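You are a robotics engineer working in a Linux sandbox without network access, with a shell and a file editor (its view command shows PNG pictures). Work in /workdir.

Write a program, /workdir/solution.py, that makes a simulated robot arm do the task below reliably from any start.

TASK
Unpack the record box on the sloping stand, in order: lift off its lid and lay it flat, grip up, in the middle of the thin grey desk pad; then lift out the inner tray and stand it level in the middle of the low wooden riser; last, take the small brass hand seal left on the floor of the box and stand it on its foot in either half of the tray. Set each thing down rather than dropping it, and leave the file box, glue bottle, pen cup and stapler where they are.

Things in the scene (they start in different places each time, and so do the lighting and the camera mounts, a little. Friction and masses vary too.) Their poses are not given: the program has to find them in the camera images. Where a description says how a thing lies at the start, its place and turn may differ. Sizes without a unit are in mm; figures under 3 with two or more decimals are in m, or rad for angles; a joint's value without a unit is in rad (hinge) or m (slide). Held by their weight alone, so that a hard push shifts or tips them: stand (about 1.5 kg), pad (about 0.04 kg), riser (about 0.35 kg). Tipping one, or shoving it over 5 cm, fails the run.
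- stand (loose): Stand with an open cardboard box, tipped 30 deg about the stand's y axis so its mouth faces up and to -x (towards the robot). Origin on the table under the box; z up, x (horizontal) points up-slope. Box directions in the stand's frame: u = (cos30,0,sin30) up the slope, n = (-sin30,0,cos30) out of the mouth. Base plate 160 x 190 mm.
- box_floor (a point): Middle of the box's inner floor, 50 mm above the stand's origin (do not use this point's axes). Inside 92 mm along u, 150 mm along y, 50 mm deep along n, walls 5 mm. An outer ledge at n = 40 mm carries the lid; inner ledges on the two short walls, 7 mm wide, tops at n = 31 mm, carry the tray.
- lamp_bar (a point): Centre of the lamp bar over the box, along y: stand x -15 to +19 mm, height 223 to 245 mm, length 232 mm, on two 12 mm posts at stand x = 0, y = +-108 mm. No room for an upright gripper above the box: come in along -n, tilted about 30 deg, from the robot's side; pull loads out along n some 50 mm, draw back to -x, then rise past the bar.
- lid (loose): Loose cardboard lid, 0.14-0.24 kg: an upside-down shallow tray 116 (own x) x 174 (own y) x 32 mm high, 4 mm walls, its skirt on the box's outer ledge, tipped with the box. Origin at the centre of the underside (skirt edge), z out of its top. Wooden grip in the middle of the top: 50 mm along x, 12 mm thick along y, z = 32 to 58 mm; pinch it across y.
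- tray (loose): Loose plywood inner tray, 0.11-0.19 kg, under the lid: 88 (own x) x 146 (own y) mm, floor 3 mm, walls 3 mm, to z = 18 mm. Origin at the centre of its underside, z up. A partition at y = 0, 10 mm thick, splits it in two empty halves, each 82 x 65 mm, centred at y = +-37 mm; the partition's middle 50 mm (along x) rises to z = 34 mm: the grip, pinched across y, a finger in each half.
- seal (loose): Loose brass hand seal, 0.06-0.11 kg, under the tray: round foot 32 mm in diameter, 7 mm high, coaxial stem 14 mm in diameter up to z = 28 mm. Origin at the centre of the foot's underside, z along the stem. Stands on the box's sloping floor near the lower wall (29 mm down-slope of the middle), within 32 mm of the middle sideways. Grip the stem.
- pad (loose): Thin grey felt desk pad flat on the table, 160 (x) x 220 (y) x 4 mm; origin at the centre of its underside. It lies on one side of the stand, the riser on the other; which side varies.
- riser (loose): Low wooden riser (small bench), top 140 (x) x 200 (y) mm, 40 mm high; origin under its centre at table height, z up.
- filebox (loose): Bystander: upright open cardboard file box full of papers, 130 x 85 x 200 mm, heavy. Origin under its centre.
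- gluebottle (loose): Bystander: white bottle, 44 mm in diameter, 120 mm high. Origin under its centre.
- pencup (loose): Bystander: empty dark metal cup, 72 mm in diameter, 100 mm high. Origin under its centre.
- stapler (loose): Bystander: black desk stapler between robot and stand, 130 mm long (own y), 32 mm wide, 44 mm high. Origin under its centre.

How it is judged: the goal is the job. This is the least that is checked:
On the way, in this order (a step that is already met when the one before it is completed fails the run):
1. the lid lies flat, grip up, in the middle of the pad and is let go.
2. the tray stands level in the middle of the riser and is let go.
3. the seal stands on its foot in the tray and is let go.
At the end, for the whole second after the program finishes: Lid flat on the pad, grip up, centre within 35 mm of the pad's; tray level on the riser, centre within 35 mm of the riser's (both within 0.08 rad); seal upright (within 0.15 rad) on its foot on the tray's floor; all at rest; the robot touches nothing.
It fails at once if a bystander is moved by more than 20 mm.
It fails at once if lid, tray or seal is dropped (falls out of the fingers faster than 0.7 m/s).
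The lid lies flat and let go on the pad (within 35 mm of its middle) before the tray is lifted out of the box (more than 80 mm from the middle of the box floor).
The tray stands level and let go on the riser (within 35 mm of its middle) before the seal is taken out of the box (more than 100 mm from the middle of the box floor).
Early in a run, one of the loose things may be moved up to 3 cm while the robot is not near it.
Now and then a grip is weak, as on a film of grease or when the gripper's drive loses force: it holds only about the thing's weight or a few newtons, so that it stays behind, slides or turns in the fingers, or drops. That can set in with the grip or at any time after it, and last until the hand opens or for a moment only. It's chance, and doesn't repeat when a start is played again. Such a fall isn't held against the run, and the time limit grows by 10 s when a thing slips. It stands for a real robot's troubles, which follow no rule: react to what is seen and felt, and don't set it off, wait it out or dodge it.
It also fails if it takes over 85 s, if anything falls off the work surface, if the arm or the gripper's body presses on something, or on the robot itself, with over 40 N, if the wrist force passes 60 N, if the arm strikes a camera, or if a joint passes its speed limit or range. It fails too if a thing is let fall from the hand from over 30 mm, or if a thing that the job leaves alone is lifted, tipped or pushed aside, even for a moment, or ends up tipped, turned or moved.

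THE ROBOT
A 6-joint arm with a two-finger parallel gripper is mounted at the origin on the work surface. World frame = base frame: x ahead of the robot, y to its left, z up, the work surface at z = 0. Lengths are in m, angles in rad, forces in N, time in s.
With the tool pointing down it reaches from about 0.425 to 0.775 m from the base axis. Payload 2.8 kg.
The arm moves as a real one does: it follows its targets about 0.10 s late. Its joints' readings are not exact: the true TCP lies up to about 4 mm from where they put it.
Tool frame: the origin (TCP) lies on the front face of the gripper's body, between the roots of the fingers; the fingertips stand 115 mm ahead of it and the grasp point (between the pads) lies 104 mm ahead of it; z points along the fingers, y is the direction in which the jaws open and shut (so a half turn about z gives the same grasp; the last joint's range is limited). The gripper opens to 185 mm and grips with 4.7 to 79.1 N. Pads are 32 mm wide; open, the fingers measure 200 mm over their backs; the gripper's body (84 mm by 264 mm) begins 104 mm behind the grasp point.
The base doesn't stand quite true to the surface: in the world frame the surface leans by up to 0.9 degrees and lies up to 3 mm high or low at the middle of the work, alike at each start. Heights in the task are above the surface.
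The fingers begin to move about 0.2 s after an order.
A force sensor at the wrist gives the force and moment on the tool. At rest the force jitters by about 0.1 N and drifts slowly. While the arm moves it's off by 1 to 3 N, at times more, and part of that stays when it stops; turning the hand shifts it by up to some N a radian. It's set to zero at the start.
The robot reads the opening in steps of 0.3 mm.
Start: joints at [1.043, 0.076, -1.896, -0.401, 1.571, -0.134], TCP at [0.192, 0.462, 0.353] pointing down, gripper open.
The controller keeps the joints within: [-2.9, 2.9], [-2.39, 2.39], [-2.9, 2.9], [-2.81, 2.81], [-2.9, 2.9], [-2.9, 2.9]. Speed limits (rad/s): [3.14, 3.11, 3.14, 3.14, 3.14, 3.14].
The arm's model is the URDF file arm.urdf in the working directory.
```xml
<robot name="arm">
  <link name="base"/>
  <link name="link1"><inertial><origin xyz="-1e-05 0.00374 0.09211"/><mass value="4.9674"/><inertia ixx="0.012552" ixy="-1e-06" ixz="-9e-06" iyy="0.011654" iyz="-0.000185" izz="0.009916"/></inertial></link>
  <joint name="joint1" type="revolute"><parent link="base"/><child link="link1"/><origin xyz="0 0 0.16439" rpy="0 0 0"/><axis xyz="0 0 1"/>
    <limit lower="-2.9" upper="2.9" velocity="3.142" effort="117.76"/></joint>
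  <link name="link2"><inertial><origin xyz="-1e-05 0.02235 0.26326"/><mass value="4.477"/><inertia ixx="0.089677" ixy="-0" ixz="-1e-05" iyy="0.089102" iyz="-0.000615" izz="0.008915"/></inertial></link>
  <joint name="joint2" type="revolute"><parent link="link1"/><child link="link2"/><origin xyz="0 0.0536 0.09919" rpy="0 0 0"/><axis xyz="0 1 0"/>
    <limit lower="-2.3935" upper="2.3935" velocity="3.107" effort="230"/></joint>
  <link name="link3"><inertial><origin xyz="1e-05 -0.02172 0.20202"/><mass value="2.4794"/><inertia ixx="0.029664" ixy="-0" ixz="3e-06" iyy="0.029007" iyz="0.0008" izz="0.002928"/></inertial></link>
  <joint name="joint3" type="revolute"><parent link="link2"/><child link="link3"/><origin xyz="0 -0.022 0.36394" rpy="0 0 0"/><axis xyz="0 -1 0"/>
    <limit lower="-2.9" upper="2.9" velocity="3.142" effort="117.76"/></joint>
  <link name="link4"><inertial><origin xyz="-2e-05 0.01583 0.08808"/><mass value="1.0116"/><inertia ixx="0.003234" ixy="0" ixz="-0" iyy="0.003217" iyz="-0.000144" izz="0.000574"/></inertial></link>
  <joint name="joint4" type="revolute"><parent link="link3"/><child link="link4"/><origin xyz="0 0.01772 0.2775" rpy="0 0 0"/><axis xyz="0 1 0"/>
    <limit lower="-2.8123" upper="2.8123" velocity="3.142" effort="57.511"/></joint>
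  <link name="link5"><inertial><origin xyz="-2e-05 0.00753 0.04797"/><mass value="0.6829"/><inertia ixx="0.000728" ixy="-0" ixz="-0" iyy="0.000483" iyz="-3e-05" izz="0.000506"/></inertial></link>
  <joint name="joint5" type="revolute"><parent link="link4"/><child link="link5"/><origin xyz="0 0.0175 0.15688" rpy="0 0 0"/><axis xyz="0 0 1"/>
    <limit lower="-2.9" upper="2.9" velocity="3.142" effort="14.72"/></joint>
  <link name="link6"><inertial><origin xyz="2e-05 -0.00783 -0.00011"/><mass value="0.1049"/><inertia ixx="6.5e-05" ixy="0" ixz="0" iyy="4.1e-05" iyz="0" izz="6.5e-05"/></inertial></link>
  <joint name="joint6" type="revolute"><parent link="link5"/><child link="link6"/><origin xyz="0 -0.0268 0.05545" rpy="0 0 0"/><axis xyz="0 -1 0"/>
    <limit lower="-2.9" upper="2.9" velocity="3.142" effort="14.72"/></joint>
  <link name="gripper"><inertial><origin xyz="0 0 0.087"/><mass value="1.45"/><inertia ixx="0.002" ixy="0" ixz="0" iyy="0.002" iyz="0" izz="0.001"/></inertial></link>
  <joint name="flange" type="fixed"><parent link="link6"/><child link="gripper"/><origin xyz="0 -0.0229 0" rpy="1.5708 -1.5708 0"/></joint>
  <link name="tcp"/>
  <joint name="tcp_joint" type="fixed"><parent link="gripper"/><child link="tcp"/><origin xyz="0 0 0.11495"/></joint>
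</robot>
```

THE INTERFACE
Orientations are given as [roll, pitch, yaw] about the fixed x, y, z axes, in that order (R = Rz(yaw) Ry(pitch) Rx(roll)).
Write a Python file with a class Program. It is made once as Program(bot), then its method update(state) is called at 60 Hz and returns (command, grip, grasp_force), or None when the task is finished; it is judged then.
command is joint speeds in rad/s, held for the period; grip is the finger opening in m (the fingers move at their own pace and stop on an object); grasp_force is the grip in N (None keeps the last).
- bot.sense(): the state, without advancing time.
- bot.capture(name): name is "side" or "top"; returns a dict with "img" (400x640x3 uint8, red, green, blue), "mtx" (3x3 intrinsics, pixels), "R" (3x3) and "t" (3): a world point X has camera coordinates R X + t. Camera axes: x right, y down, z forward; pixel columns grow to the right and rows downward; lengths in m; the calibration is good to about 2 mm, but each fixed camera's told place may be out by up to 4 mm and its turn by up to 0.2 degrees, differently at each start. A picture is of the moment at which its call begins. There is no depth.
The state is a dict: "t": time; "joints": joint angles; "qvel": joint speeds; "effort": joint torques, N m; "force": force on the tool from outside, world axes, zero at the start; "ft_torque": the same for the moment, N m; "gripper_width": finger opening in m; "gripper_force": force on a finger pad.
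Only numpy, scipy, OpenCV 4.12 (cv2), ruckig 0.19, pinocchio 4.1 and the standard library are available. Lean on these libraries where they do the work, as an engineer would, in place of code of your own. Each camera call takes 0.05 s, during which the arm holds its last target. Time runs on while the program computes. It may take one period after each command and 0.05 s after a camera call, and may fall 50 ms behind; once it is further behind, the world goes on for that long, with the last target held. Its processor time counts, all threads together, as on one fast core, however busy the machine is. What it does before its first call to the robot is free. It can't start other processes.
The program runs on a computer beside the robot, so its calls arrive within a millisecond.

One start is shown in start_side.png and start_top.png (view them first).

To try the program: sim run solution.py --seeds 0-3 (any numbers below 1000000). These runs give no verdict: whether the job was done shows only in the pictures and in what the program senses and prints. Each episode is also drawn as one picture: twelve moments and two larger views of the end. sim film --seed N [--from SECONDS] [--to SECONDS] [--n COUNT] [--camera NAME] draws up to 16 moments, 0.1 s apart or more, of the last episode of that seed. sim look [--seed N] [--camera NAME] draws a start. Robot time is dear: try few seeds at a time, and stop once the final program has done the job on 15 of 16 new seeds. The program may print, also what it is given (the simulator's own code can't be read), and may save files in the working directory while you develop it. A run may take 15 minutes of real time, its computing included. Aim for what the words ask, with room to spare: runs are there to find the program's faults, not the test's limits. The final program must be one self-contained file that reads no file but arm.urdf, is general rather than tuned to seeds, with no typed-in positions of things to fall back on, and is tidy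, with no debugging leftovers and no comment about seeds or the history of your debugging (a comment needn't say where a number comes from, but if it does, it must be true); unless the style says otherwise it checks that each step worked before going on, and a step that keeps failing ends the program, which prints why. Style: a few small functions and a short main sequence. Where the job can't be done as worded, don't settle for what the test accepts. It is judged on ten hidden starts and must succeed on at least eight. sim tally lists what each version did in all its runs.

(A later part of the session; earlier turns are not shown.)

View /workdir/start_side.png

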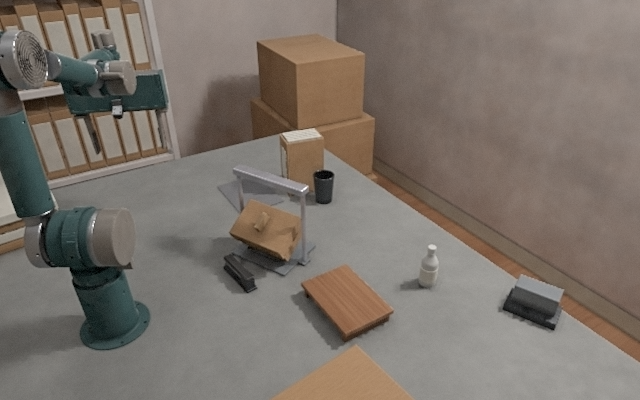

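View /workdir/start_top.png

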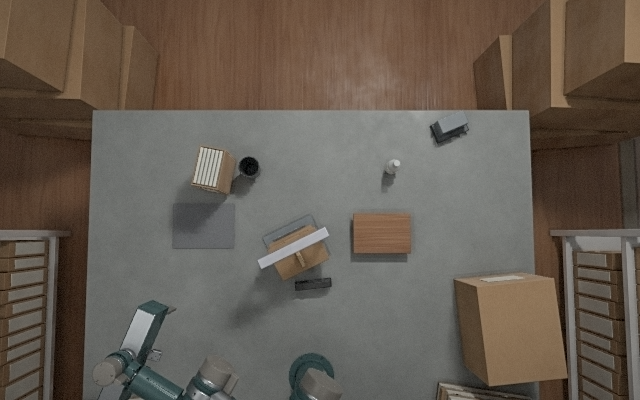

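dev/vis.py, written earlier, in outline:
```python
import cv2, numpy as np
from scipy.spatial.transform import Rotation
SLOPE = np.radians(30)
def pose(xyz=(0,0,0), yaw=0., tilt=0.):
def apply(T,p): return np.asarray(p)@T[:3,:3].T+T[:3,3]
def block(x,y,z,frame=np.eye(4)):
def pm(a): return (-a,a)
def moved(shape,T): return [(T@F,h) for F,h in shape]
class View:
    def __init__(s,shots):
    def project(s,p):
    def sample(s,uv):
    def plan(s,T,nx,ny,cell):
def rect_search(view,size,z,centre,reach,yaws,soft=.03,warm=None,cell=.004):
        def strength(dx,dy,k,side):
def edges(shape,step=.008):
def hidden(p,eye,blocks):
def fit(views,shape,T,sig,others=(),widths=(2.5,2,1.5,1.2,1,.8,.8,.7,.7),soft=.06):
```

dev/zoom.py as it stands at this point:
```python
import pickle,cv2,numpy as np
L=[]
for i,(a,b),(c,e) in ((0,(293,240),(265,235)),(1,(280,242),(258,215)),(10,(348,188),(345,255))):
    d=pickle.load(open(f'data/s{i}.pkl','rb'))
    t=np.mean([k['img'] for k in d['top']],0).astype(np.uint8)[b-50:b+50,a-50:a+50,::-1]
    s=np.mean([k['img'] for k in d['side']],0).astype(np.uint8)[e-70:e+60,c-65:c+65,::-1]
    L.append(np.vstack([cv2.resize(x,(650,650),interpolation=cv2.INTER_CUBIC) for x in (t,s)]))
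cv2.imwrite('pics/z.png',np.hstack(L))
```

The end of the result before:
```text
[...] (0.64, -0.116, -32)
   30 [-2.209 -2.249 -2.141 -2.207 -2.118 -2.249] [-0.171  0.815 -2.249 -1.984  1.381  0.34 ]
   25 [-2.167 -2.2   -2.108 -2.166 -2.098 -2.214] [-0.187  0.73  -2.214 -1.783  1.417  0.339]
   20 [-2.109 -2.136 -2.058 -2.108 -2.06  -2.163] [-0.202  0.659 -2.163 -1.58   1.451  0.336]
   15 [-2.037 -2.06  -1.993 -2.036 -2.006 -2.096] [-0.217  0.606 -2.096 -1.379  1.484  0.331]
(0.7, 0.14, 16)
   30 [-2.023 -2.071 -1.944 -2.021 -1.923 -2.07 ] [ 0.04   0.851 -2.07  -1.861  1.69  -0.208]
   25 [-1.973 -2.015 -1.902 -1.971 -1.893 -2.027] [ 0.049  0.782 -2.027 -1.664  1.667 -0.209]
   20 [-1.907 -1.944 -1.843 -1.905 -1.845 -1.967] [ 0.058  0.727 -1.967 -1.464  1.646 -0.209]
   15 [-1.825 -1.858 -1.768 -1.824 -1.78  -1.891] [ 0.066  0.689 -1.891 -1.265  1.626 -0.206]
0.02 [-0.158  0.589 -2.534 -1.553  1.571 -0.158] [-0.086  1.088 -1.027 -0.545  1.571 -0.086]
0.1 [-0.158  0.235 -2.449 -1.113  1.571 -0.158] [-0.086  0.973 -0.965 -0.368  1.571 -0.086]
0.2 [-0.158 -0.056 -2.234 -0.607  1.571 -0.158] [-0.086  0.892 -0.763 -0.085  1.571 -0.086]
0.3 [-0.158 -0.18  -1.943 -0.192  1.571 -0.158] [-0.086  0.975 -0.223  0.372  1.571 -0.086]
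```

```bash
cd /workdir; cat > dev/exp1.py <<'E'
import numpy as np, pickle, pinocchio as pin
from scipy.spatial.transform import Rotation
def pose(xyz=(0,0,0), yaw=0., tilt=0.):
    T=np.eye(4); T[:3,:3]=Rotation.from_euler('ZY',[yaw,-tilt]).as_matrix(); T[:3,3]=xyz; return T
M=pin.buildModelFromUrdf('arm.urdf'); D=M.createData(); F=M.getFrameId('tcp')
TIP=pose((0,0,.115))@np.diag([1,-1,-1,1.])
def fk(q):
    pin.framesForwardKinematics(M,D,q); return D.oMf[F].homogeneous@np.linalg.inv(TIP)
def ik(T,q):
    q=q.copy(); T=pin.SE3(T@TIP)
    for i in range(200):
        J=pin.computeFrameJacobian(M,D,q,F); pin.framesForwardKinematics(M,D,q)
        e=pin.log6(D.oMf[F].actInv(T)).vector
        if np.linalg.norm(e)<1e-6: return q
        d=np.linalg.solve(J.T@J+1e-5*np.eye(6),J.T@e); q+=d*min(1,.2/abs(d).max())
class Program:
    def __init__(s,bot):
        s.bot=bot; s.st=bot.sense(); s.q=s.st['joints'].copy(); s.g=.185; s.log=[]; s.gen=s.main(); s.tag=''; s.ims=[]
    def go(s,q,T):
        q0=s.q.copy(); n=int(T*60)
        for i in range(1,n+1):
            a=i/n; yield q0+(q-q0)*(3*a*a-2*a**3)
    def main(s):
        s.g=0; s.tag='close'; yield from s.go(s.q,2.5); s.g=.05;  yield from s.go(s.q,1)
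        Y=-.0
        for k,(yaw) in enumerate([1.2]):
            W=pose(yaw=yaw)
            s.tag='down'; yield from s.go(ik(W@pose((.43,0,.03)),s.q),1.5); yield from s.go(s.q,.4)
            s.tag='touch'; z=.03; 
            for i in range(300):
                z-=.015/60; yield ik(W@pose((.43,0,z)),s.q)
                if i==20: f0=s.st['force'][2]
                if i>20 and s.st['force'][2]-f0>4: break
            yield from s.go(s.q,.5)
            s.tag='up';yield from s.go(ik(W@pose((.43,0,.11)),s.q),.8)
            for t in (10,14,17,20,22,24,26):
                s.tag='t%d'%t; yield from s.go(ik(W@pose((.43,0,.11),0,np.radians(t)),s.q),1.2); yield from s.go(s.q,.3)
                q=s.st['joints']; print(t,round(s.st['t'],1),q.round(2),(s.st['effort']-pin.computeGeneralizedGravity(M,D,q)).round(1),s.st['force'].round(1),(q-s.q).round(4))
                s.ims.append(s.bot.capture('side')['img'])
                pickle.dump((s.log,s.ims),open('data/e1.pkl','wb'))
                if abs(q-s.q).max()>.004: return
    def update(s,st):
        s.st=st; s.log.append((s.tag,st,s.q.copy(),s.g))
        q=next(s.gen,None)
        if q is None: return None
        v=(q-s.q)*60; s.q=q
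        return v,s.g,30
E
sim run dev/exp1.py --seeds 2; ls pics
```

```text
seed 2: stopped at 18.55 s: the arm or the gripper's body pressed on something with over 40 N (18.55 s)
  peaks (forces smoothed over 0.04 s; joint_speed as a share of its limit): {'wrist_N': 49.12, 'joint_speed': 0.33}
  printed:
    10 9.8 [ 1.02  0.25 -2.61 -1.47  1.6  -0.17] [-4.9  8.1 -6.9 -2.6  0.8 -0.7] [-0.1 -0.2 -0. ] [ 0.0009 -0.0005  0.0019 -0.0002 -0.0003  0.0004]
    14 11.3 [ 1.01  0.34 -2.7  -1.71  1.62 -0.18] [-4.9  7.7 -5.6 -2.6  0.8 -0.7] [ 0.  -0.  -0.1] [-0.     -0.0004  0.0007 -0.0007  0.     -0.    ]
    17 12.9 [ 1.01  0.44 -2.76 -1.92  1.63 -0.18] [-4.9  7.5 -5.7 -2.6  0.7 -0.7] [ 0.1 -0.1 -0. ] [-0.     -0.0003  0.0008 -0.0006 -0.     -0.    ]
    20 14.4 [ 1.    0.57 -2.82 -2.16  1.64 -0.19] [-4.9  6.7 -5.7 -2.6  0.8 -0.7] [ 0.  -0.1 -0.2] [-0.     -0.0003  0.0008 -0.0007 -0.     -0.    ]
    22 16.0 [ 0.99  0.68 -2.86 -2.35  1.65 -0.19] [-5.   7.2 -5.7 -2.6  0.8 -0.7] [ 0.   0.1 -0. ] [-0.     -0.0003  0.0008 -0.0006  0.     -0.    ]
    24 17.5 [ 0.99  0.81 -2.9  -2.55  1.66 -0.19] [ -5.    6.8 -16.6  -2.6   0.7  -0.7] [-0.  -0.2 -0.2] [-0.     -0.0003  0.0037 -0.0006  0.     -0.    ]
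seed 2 drawn, picture: /workdir/pics/film_19_2.png
1 run
film_19_2.png
look_1.png
m_s.png
m_t.png
z.png
```

View /workdir/pics/film_19_2.png

```bash
cd /workdir; cat > dev/a1.py <<'E'
import pickle,numpy as np,sys
sys.path.insert(0,'dev')
from exp1 import *
np.set_printoptions(precision=2,suppress=True,linewidth=200)
log,ims=pickle.load(open('data/e1.pkl','rb'))
for i,(tag,st,q,g) in enumerate(log):
    if (i%8==0 and st['t']<10) or (tag=='touch' and abs(st['force'][2])>1.2 and i%2==0): print(tag,'%.2f'%st['t'],'w %.1f %.1f'%(st['gripper_width']*1e3,st['gripper_force']),st['force'],st['ft_torque'],fk(st['joints'])[:3,3]*1e3,fk(q)[:3,3]*1e3)
E
python3 dev/a1.py
```

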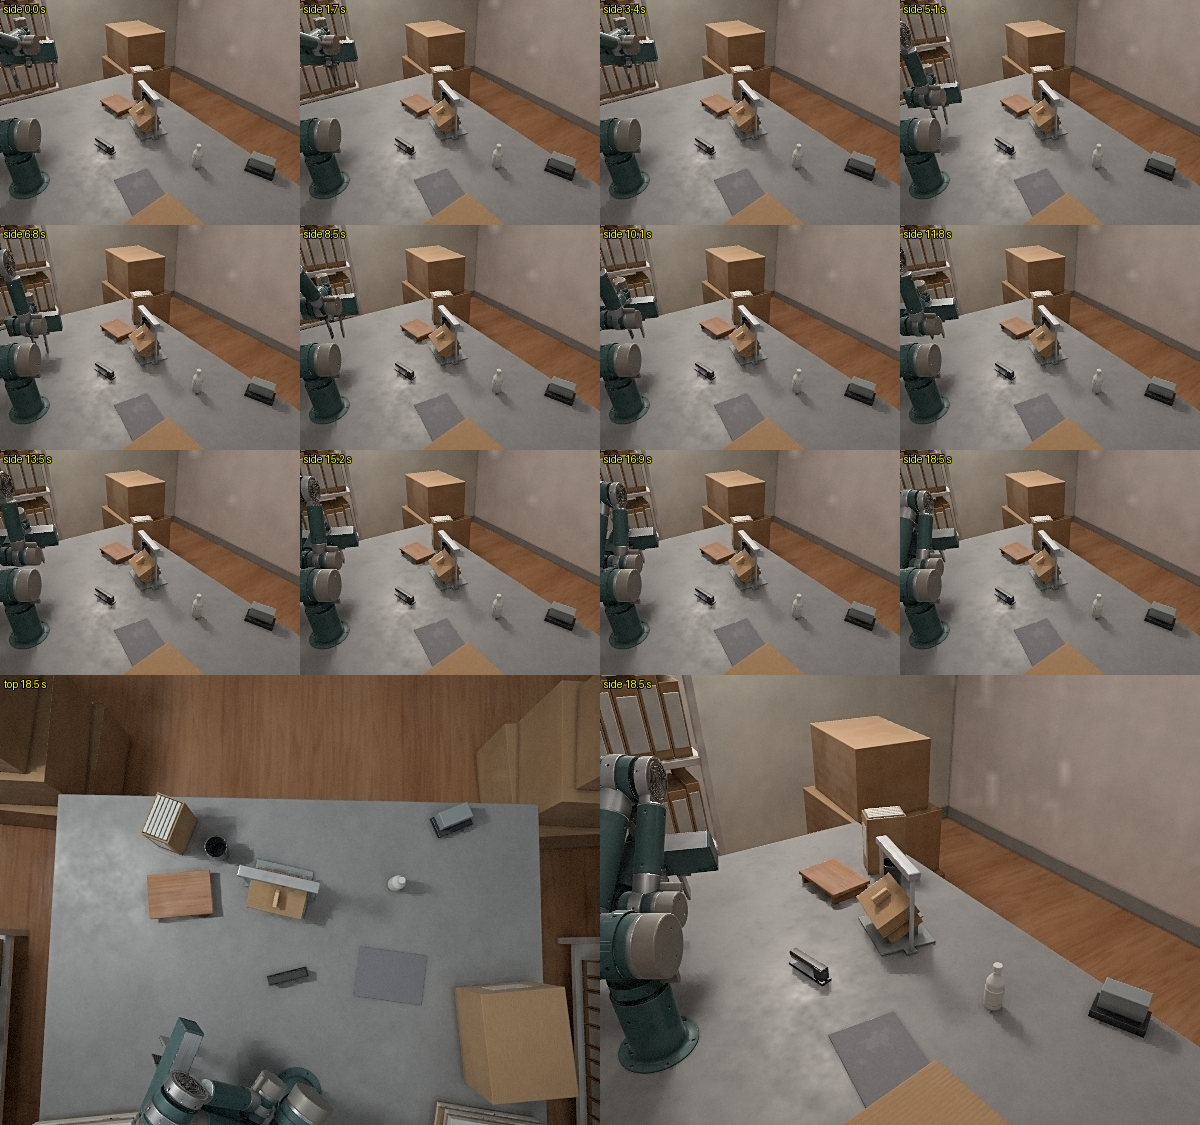

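```text
 0.00 w 184.6 0.0 [0. 0. 0.] [-0.  0.  0.] [191.57 461.32 237.71] [191.57 461.32 237.71]
close 0.13 w 184.6 0.0 [-0.   -0.02 -0.05] [-0.01 -0.01  0.01] [191.57 461.32 237.7 ] [191.57 461.32 237.71]
close 0.27 w 178.2 0.0 [ 0.04 -0.05  0.05] [ 0.01 -0.01 -0.  ] [191.58 461.32 237.71] [191.57 461.32 237.71]
close 0.40 w 155.0 0.0 [ 0.08 -0.07  0.03] [ 0.01 -0.    0.01] [191.57 461.32 237.71] [191.57 461.32 237.71]
close 0.53 w 130.2 0.0 [ 0.07 -0.02  0.05] [-0.01 -0.01 -0.  ] [191.58 461.32 237.71] [191.57 461.32 237.71]
close 0.67 w 105.1 0.0 [ 0.04 -0.03 -0.04] [-0.01  0.01  0.01] [191.58 461.32 237.71] [191.57 461.32 237.71]
close 0.80 w 79.9 0.0 [-0.08 -0.01  0.06] [0.02 0.   0.01] [191.58 461.31 237.7 ] [191.57 461.32 237.71]
close 0.93 w 54.7 0.0 [-0.13 -0.03  0.06] [-0. -0.  0.] [191.58 461.32 237.71] [191.57 461.32 237.71]
close 1.07 w 29.9 0.0 [ 0.05 -0.05  0.03] [-0.   -0.    0.01] [191.58 461.32 237.71] [191.57 461.32 237.71]
close 1.20 w 5.4 0.0 [-0.11  0.02 -0.05] [ 0. -0.  0.] [191.57 461.32 237.71] [191.57 461.32 237.71]
close 1.33 w 0.3 0.0 [ 0.03 -0.13 -0.03] [ 0.    0.01 -0.  ] [191.58 461.32 237.72] [191.57 461.32 237.71]
close 1.47 w 0.3 0.0 [ 0.07 -0.03  0.09] [-0.02  0.   -0.02] [191.58 461.33 237.72] [191.57 461.32 237.71]
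close 1.60 w 0.3 0.0 [ 0.03 -0.02 -0.  ] [ 0.01 -0.01  0.02] [191.58 461.32 237.71] [191.57 461.32 237.71]
close 1.73 w 0.3 0.0 [ 0.01 -0.   -0.05] [-0.01 -0.    0.01] [191.57 461.32 237.71] [191.57 461.32 237.71]
close 1.87 w 0.3 0.0 [ 0.03 -0.08 -0.01] [-0.01 -0.01 -0.01] [191.57 461.32 237.71] [191.57 461.32 237.71]
close 2.00 w 0.3 0.0 [ 0.01 -0.02 -0.1 ] [ 0.01 -0.01 -0.01] [191.58 461.32 237.71] [191.57 461.32 237.71]
close 2.13 w 0.3 0.0 [-0.01 -0.    0.06] [-0.01  0.   -0.  ] [191.58 461.32 237.71] [191.57 461.32 237.71]
close 2.27 w 0.3 0.0 [ 0.04 -0.08  0.06] [ 0.01 -0.   -0.01] [191.57 461.32 237.71] [191.57 461.32 237.71]
close 2.40 w 0.3 0.0 [ 0.01 -0.05  0.08] [ 0.01 -0.    0.  ] [191.58 461.32 237.71] [191.57 461.32 237.71]
close 2.53 w 0.3 0.0 [-0.02  0.02  0.05] [-0.   -0.   -0.01] [191.58 461.32 237.71] [191.57 461.32 237.71]
close 2.67 w 0.3 0.0 [-0.07 -0.07 -0.  ] [ 0.    0.   -0.02] [191.57 461.32 237.7 ] [191.57 461.32 237.71]
close 2.80 w 12.2 0.0 [-0.07  0.05  0.02] [ 0.   -0.01  0.01] [191.58 461.32 237.71] [191.57 461.32 237.71]
close 2.93 w 36.0 0.0 [-0.03 -0.04 -0.05] [-0. -0. -0.] [191.58 461.32 237.71] [191.57 461.32 237.71]
close 3.07 w 49.0 0.0 [0.11 0.02 0.  ] [-0.    0.02 -0.01] [191.58 461.32 237.71] [191.57 461.32 237.71]
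close 3.20 w 50.0 0.0 [-0.   -0.03  0.06] [-0.   -0.   -0.01] [191.58 461.32 237.71] [191.57 461.32 237.71]
close 3.33 w 50.0 0.0 [-0.04  0.05  0.07] [ 0.01  0.01 -0.01] [191.58 461.31 237.71] [191.57 461.32 237.71]
close 3.47 w 50.0 0.0 [ 0.03 -0.09  0.01] [ 0. -0.  0.] [191.58 461.32 237.71] [191.57 461.32 237.71]
down 3.60 w 50.0 0.0 [-0.01 -0.    0.07] [-0.  0.  0.] [191.58 461.31 237.71] [191.82 461.75 234.24]
down 3.73 w 50.0 0.0 [-0.31 -0.7   1.66] [0.01 0.01 0.  ] [193.16 464.05 234.89] [192.58 463.11 220.11]
down 3.87 w 50.0 0.0 [-0.31 -0.11  1.96] [-0.    0.01  0.  ] [193.8  465.13 217.42] [193.04 463.99 197.57]
down 4.00 w 50.0 0.0 [1.04 1.8  0.29] [ 0.01 -0.    0.01] [194.03 465.52 192.64] [192.29 462.78 169.59]
down 4.13 w 50.0 0.0 [-0.72 -0.54  0.16] [ 0.02  0.   -0.  ] [192.81 463.44 163.38] [189.66 458.39 139.29]
down 4.27 w 50.0 0.0 [ 1.46  0.88 -0.09] [ 0.02 -0.01  0.  ] [189.6  457.93 132.66] [185.02 450.54 109.71]
down 4.40 w 50.0 0.0 [-1.54 -0.15 -0.8 ] [ 0.03 -0.01  0.02] [184.42 449.04 103.44] [178.75 439.89  83.34]
down 4.53 w 50.0 0.0 [-1.68  0.26  0.02] [-0.01 -0.01 -0.01] [177.78 437.66  78.02] [171.67 427.84  61.86]
down 4.67 w 50.0 0.0 [0.65 0.19 1.07] [-0.02  0.01 -0.  ] [170.61 425.35  57.82] [164.85 416.21  46.01]
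down 4.80 w 50.0 0.0 [ 0.5   0.41 -0.91] [-0.05  0.02 -0.  ] [163.98 413.98  43.3 ] [159.38 406.86  35.73]
down 4.93 w 50.0 0.0 [-0.72 -0.43 -0.78] [-0.05  0.02 -0.02] [158.98 405.4   34.28] [156.24 401.5   30.65]
down 5.07 w 50.0 0.0 [-0.35 -0.52 -0.83] [-0.03  0.03  0.02] [156.59 401.3   30.47] [155.81 400.78  30.  ]
down 5.20 w 50.0 0.0 [ 0.14  0.05 -0.2 ] [-0.    0.01 -0.  ] [156.8  401.66  30.82] [155.81 400.78  30.  ]
down 5.33 w 50.0 0.0 [ 0.01 -0.06 -0.03] [-0.01 -0.01  0.02] [156.86 401.77  30.92] [155.81 400.78  30.  ]
touch 5.47 w 50.0 0.0 [ 0.   -0.09  0.29] [-0.01  0.01 -0.01] [156.92 401.87  31.02] [155.81 400.78  29.  ]
touch 5.60 w 50.0 0.0 [-0.21  0.56  0.42] [-0.01 -0.01 -0.  ] [156.83 401.71  29.6 ] [155.81 400.78  27.  ]
touch 5.73 w 50.0 0.0 [ 0.3  -0.43  0.18] [-0.01  0.01 -0.  ] [156.39 401.37  26.96] [155.81 400.78  25.  ]
touch 5.87 w 50.0 0.0 [-0.18 -0.75  0.09] [0.01 0.01 0.02] [156.2  401.39  24.85] [155.81 400.78  23.  ]
touch 6.00 w 50.0 0.0 [-0.1  -0.22 -0.01] [-0.02  0.    0.01] [156.17 401.42  22.87] [155.81 400.78  21.  ]
touch 6.13 w 50.0 0.0 [-0.06 -0.07  0.04] [-0.   -0.02  0.01] [156.18 401.44  20.88] [155.81 400.78  19.  ]
touch 6.27 w 50.0 0.0 [ 0.16 -0.75  0.13] [0.01 0.   0.01] [156.18 401.44  18.88] [155.81 400.78  17.  ]
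touch 6.40 w 50.0 0.0 [-0.24 -0.34 -0.17] [-0.01  0.   -0.  ] [156.18 401.44  16.88] [155.81 400.78  15.  ]
touch 6.53 w 50.0 0.0 [ 0.69 -0.38 -0.02] [-0.01  0.   -0.01] [156.18 401.44  14.88] [155.81 400.78  13.  ]
touch 6.67 w 50.0 0.0 [-0.38 -0.35 -0.31] [-0.02  0.01  0.  ] [156.18 401.45  12.89] [155.81 400.78  11.  ]
touch 6.80 w 50.0 0.0 [ 0.73  0.26 -0.06] [-0.01  0.02  0.01] [156.18 401.45  10.88] [155.81 400.78   9.  ]
touch 6.93 w 50.0 0.0 [ 0.18 -0.07  0.52] [-0.    0.02  0.01] [156.18 401.45   8.88] [155.81 400.78   7.  ]
touch 7.00 w 50.0 17.6 [ -7.26 -19.94  34.93] [-4.59  2.84  0.62] [156.23 401.56   8.14] [155.81 400.78   6.25]
touch 7.03 w 50.0 23.2 [ -9.57 -24.82  46.32] [-5.71  3.62  0.72] [156.26 401.62   8.1 ] [155.81 400.78   6.25]
touch 7.07 w 50.0 22.9 [ -8.93 -23.61  45.82] [-5.35  3.48  0.67] [156.25 401.61   8.11] [155.81 400.78   6.25]
touch 7.10 w 50.0 21.9 [ -8.72 -22.75  43.98] [-5.17  3.34  0.63] [156.25 401.61   8.12] [155.81 400.78   6.25]
touch 7.13 w 50.0 21.2 [ -8.62 -22.53  42.51] [-5.13  3.3   0.63] [156.24 401.6    8.12] [155.81 400.78   6.25]
touch 7.17 w 50.0 21.1 [ -8.61 -22.49  42.18] [-5.14  3.3   0.64] [156.25 401.6    8.13] [155.81 400.78   6.25]
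touch 7.20 w 50.0 21.0 [ -8.63 -22.61  42.21] [-5.15  3.3   0.64] [156.25 401.61   8.13] [155.81 400.78   6.25]
touch 7.23 w 50.0 21.0 [ -8.67 -22.65  42.17] [-5.16  3.29  0.65] [156.25 401.6    8.13] [155.81 400.78   6.25]
touch 7.27 w 50.0 21.0 [ -8.69 -22.54  42.11] [-5.16  3.3   0.64] [156.25 401.6    8.13] [155.81 400.78   6.25]
touch 7.30 w 50.0 21.0 [ -8.66 -22.54  42.07] [-5.17  3.31  0.64] [156.25 401.61   8.13] [155.81 400.78   6.25]
touch 7.33 w 50.0 21.0 [ -8.67 -22.54  42.02] [-5.17  3.3   0.64] [156.25 401.6    8.13] [155.81 400.78   6.25]
touch 7.37 w 50.0 21.0 [ -8.75 -22.55  42.11] [-5.16  3.31  0.64] [156.25 401.61   8.13] [155.81 400.78   6.25]
touch 7.40 w 50.0 21.0 [ -8.77 -22.61  42.13] [-5.16  3.3   0.63] [156.25 401.61   8.13] [155.81 400.78   6.25]
touch 7.43 w 50.0 21.0 [ -8.7  -22.62  42.09] [-5.15  3.3   0.64] [156.25 401.61   8.13] [155.81 400.78   6.25]
touch 7.47 w 50.0 21.0 [ -8.72 -22.54  42.11] [-5.15  3.3   0.63] [156.25 401.6    8.13] [155.81 400.78   6.25]
up 7.60 w 50.0 15.7 [ -5.65 -15.24  31.61] [-3.42  2.25  0.41] [156.22 401.57   8.18] [156.47 401.9   11.65]
up 7.73 w 50.0 0.0 [-0.74 -0.85 -2.61] [-0.04  0.03 -0.01] [154.45 398.47  11.59] [158.01 404.55  28.54]
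up 7.87 w 50.0 0.0 [-1.81 -0.29 -0.55] [ 0.02 -0.    0.  ] [156.05 401.23  30.69] [158.97 406.21  52.64]
up 8.00 w 50.0 0.0 [-0.2   0.47  1.44] [ 0.02 -0.03 -0.01] [157.27 403.32  56.71] [158.48 405.37  78.54]
up 8.13 w 50.0 0.0 [0.18 0.22 1.28] [ 0.01 -0.02  0.  ] [156.95 402.77  82.7 ] [156.93 402.69  99.83]
up 8.27 w 50.0 0.0 [-0.46  0.02  0.53] [-0.02  0.   -0.  ] [155.92 401.01 102.25] [155.83 400.81 109.86]
t10 8.40 w 50.0 0.0 [ 0.2  -0.02  0.67] [ 0.    0.01 -0.01] [155.58 400.41 109.08] [155.93 400.98 109.64]
t10 8.53 w 50.0 0.0 [1.35 0.66 0.76] [ 0.02 -0.02 -0.  ] [156.72 402.37 110.56] [156.28 401.56 108.61]
t10 8.67 w 50.0 0.0 [ 0.37  0.19 -0.17] [-0.03  0.01 -0.  ] [156.72 404.03 110.19] [156.66 402.2  107.44]
t10 8.80 w 50.0 0.0 [ 0.12 -0.19  0.29] [-0.05  0.03 -0.01] [156.18 404.6  108.75] [156.9  402.61 106.63]
t10 8.93 w 50.0 0.0 [-0.08  0.14 -0.2 ] [-0.11  0.04  0.01] [156.21 404.86 108.01] [156.92 402.63 106.52]
t10 9.07 w 50.0 0.0 [ 0.21 -0.52 -0.08] [-0.14  0.06  0.01] [156.08 404.63 107.96] [156.71 402.26 107.16]
t10 9.20 w 50.0 0.0 [ 0.52  0.12 -0.85] [-0.19  0.06 -0.01] [155.74 404.02 108.58] [156.35 401.66 108.28]
t10 9.33 w 50.0 0.0 [ 0.32 -0.23  0.02] [-0.22  0.09  0.  ] [155.29 403.23 109.55] [155.99 401.07 109.41]
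t10 9.47 w 50.0 0.0 [ 0.14 -0.09  0.06] [-0.23  0.09  0.01] [154.93 402.51 110.37] [155.82 400.78 109.99]
t10 9.60 w 50.0 0.0 [ 0.06 -0.66 -0.22] [-0.25  0.08 -0.  ] [155.26 401.83 110.58] [155.81 400.78 110.  ]
t10 9.73 w 50.0 0.0 [ 0.06 -0.34 -0.02] [-0.26  0.1  -0.  ] [155.94 401.83 110.86] [155.81 400.78 110.  ]
t14 9.92 w 50.0 0.0 [-0.15 -0.3  -0.11] [-0.23  0.1  -0.01] [156.22 401.55 110.79] [155.83 400.8  109.96]
```

```bash
cd /workdir; cat > solution.py <<'E'
"""Unpack the record box: lid onto the pad, tray onto the riser, seal into the tray.

Poses are 4x4 matrices in the world frame. The hand frame lies between the fingertips, with z
back along the fingers and y along the jaws' travel. Shapes are lists of blocks.
"""
from dataclasses import dataclass
from functools import cached_property
from itertools import product

import cv2
import numpy as np
import pinocchio as pin
from scipy.ndimage import convolve1d
from scipy.spatial.transform import Rotation, Slerp

cv2.setNumThreads(1)
DT = 1 / 60
norm, inv, rad = np.linalg.norm, np.linalg.inv, np.radians


class Trouble(Exception):
    """A step did not work; it may be tried again."""


# ---------------------------------------------------------------- geometry

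def pose(xyz=(0, 0, 0), yaw=0.0, tilt=0.0, roll=0.0):
    """A positive tilt raises the frame's x axis."""
    T = np.eye(4)
    T[:3, :3] = pin.rpy.rpyToMatrix(float(roll), float(-tilt), float(yaw))
    T[:3, 3] = xyz
    return T


def apply(T, points):
    return np.asarray(points) @ T[:3, :3].T + T[:3, 3]


def shifted(T, step):
    return pose(step) @ T


def heading(T):
    return np.arctan2(-T[0, 1], T[1, 1])


def lean(T):
    return np.arccos(np.clip(T[2, 2], -1, 1))


def block(x, y, z, frame=np.eye(4)):
    """(pose, half sizes) from extents in mm; a single number means plus and minus that."""
    low, high = np.array([(-e, e) if np.isscalar(e) else e for e in (x, y, z)]).T / 1000
    return frame @ pose((low + high) / 2), (high - low) / 2


def moved(shape, T):
    return [(T @ frame, half) for frame, half in shape]


def edges(shape, step=0.008):
    """Points along the edges of a shape, and the edges' directions there."""
    points, directions = [], []
    for (frame, half), axis, a, b in product(shape, range(3), (-1, 1), (-1, 1)):
        n = int(2 * half[axis] / step)
        if n > 1:
            p = np.c_[(np.arange(n) + 0.5) * 2 / n - 1, np.full(n, a), np.full(n, b)]
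            points.append(apply(frame, np.roll(p, axis, axis=1) * half))
            directions.append(np.tile(frame[:3, axis], (n, 1)))
    return np.vstack(points), np.vstack(directions)


def hidden(points, eye, shape):
    """Which of the points the shape hides from the eye."""
    frames = np.array([frame for frame, _ in shape])
    half = np.array([half for _, half in shape])[:, None] - 1e-4
    start = (points - frames[:, None, :3, 3]) @ frames[:, :3, :3]
    ray = (eye - points) @ frames[:, :3, :3] + 1e-12
    a, b = (-half - start) / ray, (half - start) / ray
    enter, leave = np.minimum(a, b).max(2), np.maximum(a, b).min(2)
    return ((enter < leave) & (leave > 0)).any(0)


def clearances(points, poses, shape):
    """For each pose, the distance from the points it carries to the shape."""
    poses = np.array(poses)
    world = points @ poses[:, :3, :3].transpose(0, 2, 1) + poses[:, None, :3, 3]
    gaps = []
    for frame, half in shape:
        out = np.maximum(abs((world - frame[:3, 3]) @ frame[:3, :3]) - half, 0)
        gaps.append(np.einsum('ijk,ijk->ij', out, out).min(1))
    return np.sqrt(np.min(gaps, axis=0))


def line(*corners):
    """Closely spaced poses along straight lines through the corners."""
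    poses = [corners[0]]
    for a, b in zip(corners, corners[1:]):
        turn = pin.log3(a[:3, :3].T @ b[:3, :3])
        n = 1 + int(max(norm(b[:3, 3] - a[:3, 3]) / 0.015, norm(turn) / 0.08))
        for f in np.arange(1, n + 1) / n:
            T = a + f * (b - a)
            T[:3, :3] = a[:3, :3] @ pin.exp3(f * turn)
            poses.append(T)
    return poses


# ---------------------------------------------------------------- the things

BOX = pose((0, 0, 0.05), tilt=rad(30))          # the box floor's (u, y, n) in the stand's frame
LAMP = [block((-15, 19), 116, (223, 245)), block(6, (102, 114), (6, 223)),
        block(6, (-114, -102), (6, 223))]
STAND = LAMP + [block(80, 95, (0, 6)),
                block((-51, -46), 80, (-5, 50), BOX), block((46, 51), 80, (-5, 50), BOX),
                block(51, (-80, -75), (-5, 50), BOX), block(51, (75, 80), (-5, 50), BOX),
                block(49, 78, (-4, 0), BOX)]
SHAPES = {
    'stand': STAND,
    'pad': [block(80, 110, (0, 4))],
    'riser': [block(70, 100, (30, 40))],
    'filebox': [block(65, 42.5, (0, 200))],
    'lid': [block(58, 87, (0, 32)), block(25, 6, (32, 58))],
    'tray': [block((-44, -41), 73, (0, 18)), block((41, 44), 73, (0, 18)),
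             block(44, (-73, -70), (0, 18)), block(44, (70, 73), (0, 18)),
             block(43, 72, (1, 3)), block(42, 5, (2, 18)), block(25, 5, (17, 34))],
    'seal': [block(16, 16, (0, 7)), block(7, 7, (7, 28))],
}
E
cat > dev/v2.py <<'E'
import sys; sys.path.insert(0,'.')
from solution import *
class View:
    def __init__(self, shots):
        self.K, self.R, self.t = (shots[0][key] for key in ('mtx', 'R', 't'))
        self.eye = -self.R.T @ self.t
        self.rgb = np.mean([shot['img'] for shot in shots], axis=0, dtype=np.float32)
        self.img = cv2.transform(cv2.log(self.rgb + 10), np.float32([[1 / 3] * 3, [2, -2, 0], [1, 1, -2]]))
    def project(self, points):
        c = (points @ self.R.T + self.t) @ self.K.T
        return c[..., :2] / c[..., 2:]
    def unproject(self, pixel, z):
        ray = self.R.T @ inv(self.K) @ [*pixel, 1]
        return self.eye + ray * (z - self.eye[2]) / ray[2]
    def normals(self, points, directions):
        along = self.project(points + 1e-3 * directions) - self.project(points)
        return along[:, ::-1] * [1, -1] / norm(along, axis=1, keepdims=True)
    @cached_property
    def field(self):
        smooth = cv2.GaussianBlur(self.img, (0, 0), 0.8)
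        gx, gy = (cv2.Sobel(smooth, -1, *d, ksize=1) for d in ((1, 0), (0, 1)))
        xx, xy, yy = (cv2.transform(a * b, np.ones((1, 3))) for a, b in ((gx, gx), (gx, gy), (gy, gy)))
        energy = xx + yy + SOFT ** 2
        warm = np.clip((smooth[..., 2] - np.median(smooth[150:300:4, 200:440:4, 2]) - 0.2) * 4, 0, 1)
        return cv2.merge([(xx - yy) / energy, 2 * xy / energy, warm])
SOFT=.04
def search(view, shape, guesses, radius, warmth):
    points, directions = edges(shape)
    found=[]
    for T in guesses:
        p = apply(T, points); seen = ~hidden(p, view.eye, moved(shape, T))
        uv = view.project(p[seen]); n = view.normals(p[seen], directions[seen] @ T[:3, :3].T)
        corner = uv.min(0).astype(int); at = np.rint(uv - corner).astype(np.int32)
        template = np.zeros((*(at.max(0)[::-1] + 1), 3), np.float32)
        cv2.fillConvexPoly(template, cv2.convexHull(at), (0, 0, 1))
        template *= warmth / template.sum()
        np.add.at(template, (at[:, 1], at[:, 0]), np.c_[n[:,0]**2-n[:,1]**2, 2*n.prod(1), 0*n[:,0]] / len(n))
        low = np.maximum(corner - radius, 0); high = corner + at.max(0) + 1 + radius
        region = view.field[low[1]:high[1], low[0]:high[0]]
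        if np.any(np.less(region.shape, template.shape)): continue
        _, score, _, best = cv2.minMaxLoc(cv2.matchTemplate(region, template, cv2.TM_CCORR))
        middle = p[seen].mean(0)
        found.append((score, shifted(T, view.unproject(view.project(middle) + low + best - corner, middle[2]) - middle)))
    return sorted(found, key=lambda f: -f[0])
E
cat > dev/t2.py <<'E'
import sys,pickle,time; sys.path.insert(0,'dev')
from v2 import *
import vis
np.set_printoptions(precision=3,suppress=True,linewidth=200)
ims=[]
for i in range(16):
    d=pickle.load(open(f'data/s{i}.pkl','rb')); V=[View(d[c][:3]) for c in('top','side')];V0=[vis.View(d[c][:3]) for c in('top','side')]
    print('seed',i)
    for name,shape,w in(('stand',LAMP+moved(SHAPES['lid'],BOX@pose((-.002,0,.04))),.6),('riser',SHAPES['riser'],.6),('filebox',SHAPES['filebox'],.2),('pad',SHAPES['pad'],-.6)):
        t=time.process_time()
        ys=(-.15,0,.15) if name=='stand' else (-.3,.3)
        o=search(V[0],shape,[pose((x,y,0),a) for x in ((.5,.65) if name=='stand' else (.55,) if name!='filebox' else (.7,)) for y in ys for a in rad(np.arange(-44,45,4))],30 if name=='stand' else 65,w)
        sec=max([(s,tuple(T[:2,3].round(2))) for s,T in o if norm(T[:3,3]-o[0][1][:3,3])>.04]+[(0,0)])
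        t1=time.process_time()
        T,sc,off=vis.fit(V0,shape,o[0][1],[.02,.02,.004,.005,.005,.1],soft=.03 if name=='pad' else .06)
        print('  %-7s %.2f/%.2f'%(name,o[0][0],sec[0]),np.array(sec[1]),o[0][1][:2,3],T[:3,3],np.degrees(Rotation.from_matrix(T[:3,:3]).as_euler('xyz')).round(1),sc,'%.2f %.2f'%(t1-t,time.process_time()-t1))
E
OMP_NUM_THREADS=1 python3 dev/t2.py | grep -v seed | sort -s -k1,1
```

```text
  filebox 0.90/0.62 [ 0.5  -0.35] [0.664 0.379] [0.662 0.378 0.001] [ 0.1  0.2 -9.6] [0.652 0.636] 0.19 0.01
  filebox 0.92/0.51 [0.7  0.34] [0.719 0.388] [0.72  0.381 0.002] [  0.    0.1 -13.6] [0.702 0.714] 0.22 0.02
  filebox 0.89/0.59 [0.61 0.27] [0.835 0.405] [0.829 0.401 0.002] [  0.1  -0.2 -19.6] [0.883 0.692] 0.20 0.01
  filebox 0.82/0.50 [0.71 0.27] [0.727 0.321] [ 0.727  0.319 -0.001] [ 0.2 -0.2 -1.9] [0.731 0.664] 0.21 0.01
  filebox 0.81/0.60 [0.57 0.23] [0.796 0.306] [0.794 0.305 0.003] [-0.2  0.2 -8.6] [0.482 0.591] 0.29 0.02
  filebox 0.86/0.46 [ 0.88 -0.45] [0.714 0.333] [0.716 0.336 0.001] [ 0.4  0.  17.8] [0.781 0.793] 0.19 0.01
  filebox 0.82/0.61 [ 0.52 -0.22] [0.663 0.326] [0.667 0.323 0.003] [  0.    0.2 -11.5] [0.608 0.765] 0.18 0.02
  filebox 0.79/0.48 [0.56 0.13] [0.702 0.357] [ 0.704  0.36  -0.002] [ 0.4 -0.1  7.2] [0.69  0.594] 0.20 0.01
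  filebox 0.91/0.46 [ 0.88 -0.46] [0.689 0.349] [0.688 0.347 0.002] [ -0.4   0.3 -14.3] [0.576 0.732] 0.23 0.01
  filebox 0.82/0.46 [ 0.92 -0.47] [0.715 0.367] [ 0.709  0.365 -0.001] [ 0.3  0.1 12.9] [0.741 0.78 ] 0.20 0.01
  filebox 0.90/0.48 [ 0.53 -0.16] [0.723 0.331] [0.724 0.334 0.   ] [ 0.4  0.1 -5.1] [0.711 0.665] 0.23 0.01
  filebox 0.88/0.45 [ 0.87 -0.45] [0.721 0.362] [0.719 0.358 0.006] [-0.2 -0.1 -6.9] [0.562 0.703] 0.21 0.01
  filebox 0.86/0.49 [0.73 0.37] [0.757 0.415] [0.749 0.414 0.002] [ -0.3  -0.3 -12.3] [0.659 0.694] 0.30 0.02
  filebox 0.68/0.47 [ 0.89 -0.46] [0.593 0.445] [0.59  0.44  0.002] [ 0.2 -0.1  3.1] [0.789 0.77 ] 0.28 0.02
  filebox 0.82/0.57 [0.69 0.32] [0.712 0.384] [ 0.714  0.379 -0.001] [ 0.1 -0.   1.8] [0.642 0.752] 0.21 0.01
  filebox 0.84/0.68 [ 0.52 -0.25] [0.73  0.362] [ 0.729  0.36  -0.   ] [-0.1 -0.   4.8] [0.662 0.703] 0.28 0.02
  pad     0.79/0.41 [0.7  0.49] [0.431 0.419] [0.428 0.418 0.003] [ 0.1  0.  -1.9] [0.962 0.858] 0.21 0.01
  pad     0.52/0.42 [0.75 0.44] [ 0.541 -0.389] [ 0.546 -0.394  0.004] [-0.1 -0.  -4.9] [0.618 0.357] 0.34 0.02
  pad     0.53/0.33 [0.62 0.36] [ 0.374 -0.293] [ 0.375 -0.296  0.005] [-0.2  0.  -7.2] [0.755 0.699] 0.24 0.01
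  pad     0.57/0.37 [ 0.74 -0.07] [0.529 0.27 ] [0.53  0.27  0.004] [ 0.   0.1 -4.7] [0.816 0.858] 0.25 0.01
  pad     0.65/0.35 [0.57 0.29] [ 0.36  -0.211] [ 0.36  -0.214  0.005] [-0.1 -0.1  2.1] [0.912 0.75 ] 0.27 0.01
  pad     0.54/0.42 [ 0.49 -0.1 ] [0.431 0.435] [0.426 0.432 0.006] [  0.1   0.1 -10.2] [0.813 0.598] 0.22 0.02
  pad     0.62/0.46 [ 0.76 -0.08] [0.334 0.249] [0.337 0.251 0.008] [ 0.  -0.1 -1.6] [0.665 0.738] 0.33 0.02
  pad     0.58/0.39 [0.51 0.12] [0.475 0.443] [0.467 0.444 0.007] [ 0.3  0.1 11.2] [0.862 0.729] 0.25 0.02
  pad     0.56/0.49 [0.78 0.46] [ 0.49  -0.319] [ 0.493 -0.324  0.003] [-0.1 -0.   3. ] [0.701 0.492] 0.25 0.01
  pad     0.54/0.46 [0.79 0.25] [ 0.383 -0.257] [ 0.377 -0.255 -0.003] [-0.   0.2  5.1] [0.683 0.693] 0.24 0.01
  pad     0.70/0.46 [ 0.74 -0.21] [0.511 0.422] [0.505 0.424 0.007] [ 0.2 -0.1  9.2] [0.916 0.836] 0.25 0.01
  pad     0.64/0.37 [ 0.41 -0.5 ] [0.349 0.407] [0.355 0.402 0.009] [ 0.3 -0.   1.2] [0.892 0.751] 0.23 0.01
  pad     0.57/0.36 [0.67 0.09] [0.568 0.333] [0.559 0.334 0.006] [ 0.1 -0.  -7.2] [0.893 0.729] 0.30 0.02
  pad     0.66/0.52 [0.45 0.42] [ 0.477 -0.395] [ 0.476 -0.397  0.002] [-0.2  0.  -0. ] [0.774 0.429] 0.32 0.02
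  pad     0.78/0.38 [0.74 0.5 ] [ 0.562 -0.35 ] [ 0.563 -0.354 -0.   ] [-0.1  0.2 -4.7] [0.931 0.863] 0.24 0.01
  pad     0.58/0.40 [ 0.49 -0.07] [0.519 0.444] [0.522 0.438 0.003] [ 0.2 -0.   9.6] [0.709 0.632] 0.31 0.01
  riser   1.49/0.93 [0.46 0.07] [ 0.498 -0.399] [ 0.495 -0.4   -0.003] [-0.1  0.1  3. ] [0.852 0.578] 0.21 0.01
  riser   1.49/0.94 [0.47 0.11] [0.514 0.42 ] [ 0.516  0.419 -0.   ] [-0.1 -0.1 10.8] [0.906 0.591] 0.21 0.01
  riser   1.45/0.83 [0.63 0.07] [0.62  0.355] [0.615 0.355 0.001] [-0.  -0.   6.2] [0.935 0.864] 0.25 0.01
  riser   1.51/0.69 [ 0.59 -0.08] [ 0.336 -0.268] [ 0.337 -0.264  0.   ] [-0.2  0.  -4.4] [0.92  0.817] 0.20 0.01
  riser   1.47/0.65 [ 0.67 -0.07] [0.575 0.283] [0.571 0.283 0.002] [ 0.   0.  -8.8] [0.883 0.842] 0.22 0.01
  riser   1.46/0.90 [0.46 0.14] [ 0.546 -0.363] [ 0.546 -0.363  0.   ] [ -0.1  -0.1 -10.1] [0.898 0.799] 0.20 0.01
  riser   1.49/0.61 [0.68 0.37] [ 0.518 -0.265] [ 0.516 -0.265  0.002] [-0.1 -0.1 -0.1] [0.883 0.71 ] 0.20 0.01
  riser   1.47/0.98 [0.55 0.12] [ 0.461 -0.442] [ 0.458 -0.439 -0.001] [ -0.1   0.  -10.4] [0.916 0.399] 0.22 0.01
  riser   1.51/0.51 [ 0.52 -0.1 ] [0.378 0.36 ] [ 0.38   0.361 -0.001] [-0.1  0.  -5.2] [0.93  0.864] 0.24 0.01
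  riser   1.46/0.92 [ 0.61 -0.07] [0.513 0.374] [0.51  0.377 0.   ] [ 0.   0.1 10.7] [0.886 0.846] 0.21 0.01
  riser   1.47/0.98 [ 0.62 -0.11] [ 0.382 -0.225] [ 0.383 -0.223  0.002] [ 0.   0.1 10.5] [0.909 0.788] 0.22 0.01
  riser   1.49/0.96 [0.43 0.12] [ 0.406 -0.276] [ 0.407 -0.278  0.002] [-0.  -0.1 -0.2] [0.938 0.745] 0.22 0.01
  riser   1.46/0.88 [0.54 0.07] [ 0.421 -0.376] [ 0.419 -0.375 -0.001] [0.1 0.  8.6] [0.922 0.557] 0.33 0.02
  riser   1.45/1.00 [0.69 0.14] [0.45  0.194] [0.447 0.196 0.001] [0.1 0.  0.7] [0.907 0.825] 0.30 0.01
  riser   1.46/0.92 [ 0.46 -0.08] [0.502 0.404] [0.504 0.403 0.   ] [ 0.   0.1 -1.8] [0.89  0.768] 0.31 0.01
  riser   1.40/0.87 [0.53 0.15] [ 0.536 -0.297] [ 0.534 -0.297 -0.001] [ 0.2  0.2 10.5] [0.9   0.765] 0.30 0.02
  stand   1.03/0.38 [ 0.49 -0.05] [0.485 0.06 ] [0.482 0.06  0.   ] [0.1 0.5 4.9] [0.728 0.645] 0.48 0.02
  stand   0.98/0.61 [0.52 0.08] [0.483 0.124] [ 0.489  0.128 -0.004] [-0.2  0.2 32.8] [0.836 0.489] 0.39 0.02
  stand   0.92/0.58 [0.64 0.25] [0.652 0.063] [ 0.655  0.066 -0.001] [  0.1  -0.1 -12.2] [0.676 0.782] 0.54 0.02
  stand   0.90/0.57 [ 0.41 -0.24] [ 0.618 -0.05 ] [ 0.621 -0.052 -0.001] [-0.2  0.4 -0.9] [0.605 0.652] 0.41 0.02
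  stand   0.93/0.73 [0.6  0.25] [ 0.694 -0.032] [ 0.694 -0.03  -0.001] [ 0.3  0.2 -5.9] [0.619 0.634] 0.43 0.02
  stand   0.96/0.58 [0.47 0.1 ] [0.481 0.134] [ 0.479  0.134 -0.001] [  0.2   0.1 -13.8] [0.757 0.729] 0.42 0.02
  stand   0.88/0.78 [ 0.56 -0.25] [ 0.637 -0.036] [ 0.641 -0.031 -0.001] [  0.1  -0.2 -28.5] [0.75  0.629] 0.41 0.02
  stand   0.96/0.28 [0.59 0.07] [0.579 0.115] [ 0.583  0.126 -0.   ] [-0.1  0.  -7.6] [0.813 0.751] 0.56 0.03
  stand   1.06/0.64 [ 0.55 -0.05] [ 0.545 -0.012] [ 0.544 -0.015  0.   ] [-0.   0.3  1.9] [0.805 0.614] 0.46 0.02
  stand   0.84/0.44 [0.56 0.25] [ 0.626 -0.07 ] [ 0.627 -0.07  -0.004] [  0.1  -0.1 -10.5] [0.653 0.596] 0.48 0.02
  stand   0.90/0.83 [ 0.43 -0.19] [ 0.639 -0.117] [ 0.64  -0.116 -0.001] [  0.3   0.5 -32.6] [0.676 0.711] 0.45 0.02
  stand   0.80/0.74 [ 0.44 -0.25] [0.458 0.13 ] [0.458 0.121 0.002] [ 0.   0.1 -3.3] [0.82  0.601] 0.47 0.02
  stand   1.01/0.54 [ 0.46 -0.25] [0.561 0.055] [ 0.561  0.062 -0.004] [0.2 0.3 8.6] [0.795 0.573] 0.57 0.03
  stand   0.95/0.74 [0.5  0.19] [0.706 0.14 ] [0.703 0.138 0.   ] [ 0.   0.3 16.2] [0.624 0.647] 0.57 0.03
  stand   0.98/0.37 [ 0.47 -0.04] [ 0.486 -0.077] [ 0.489 -0.076 -0.003] [  0.1   0.2 -15.2] [0.754 0.674] 0.46 0.02
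  stand   0.98/0.67 [ 0.57 -0.24] [0.565 0.145] [ 0.569  0.147 -0.002] [-0.1 -0.2  7.2] [0.732 0.595] 0.49 0.03
```

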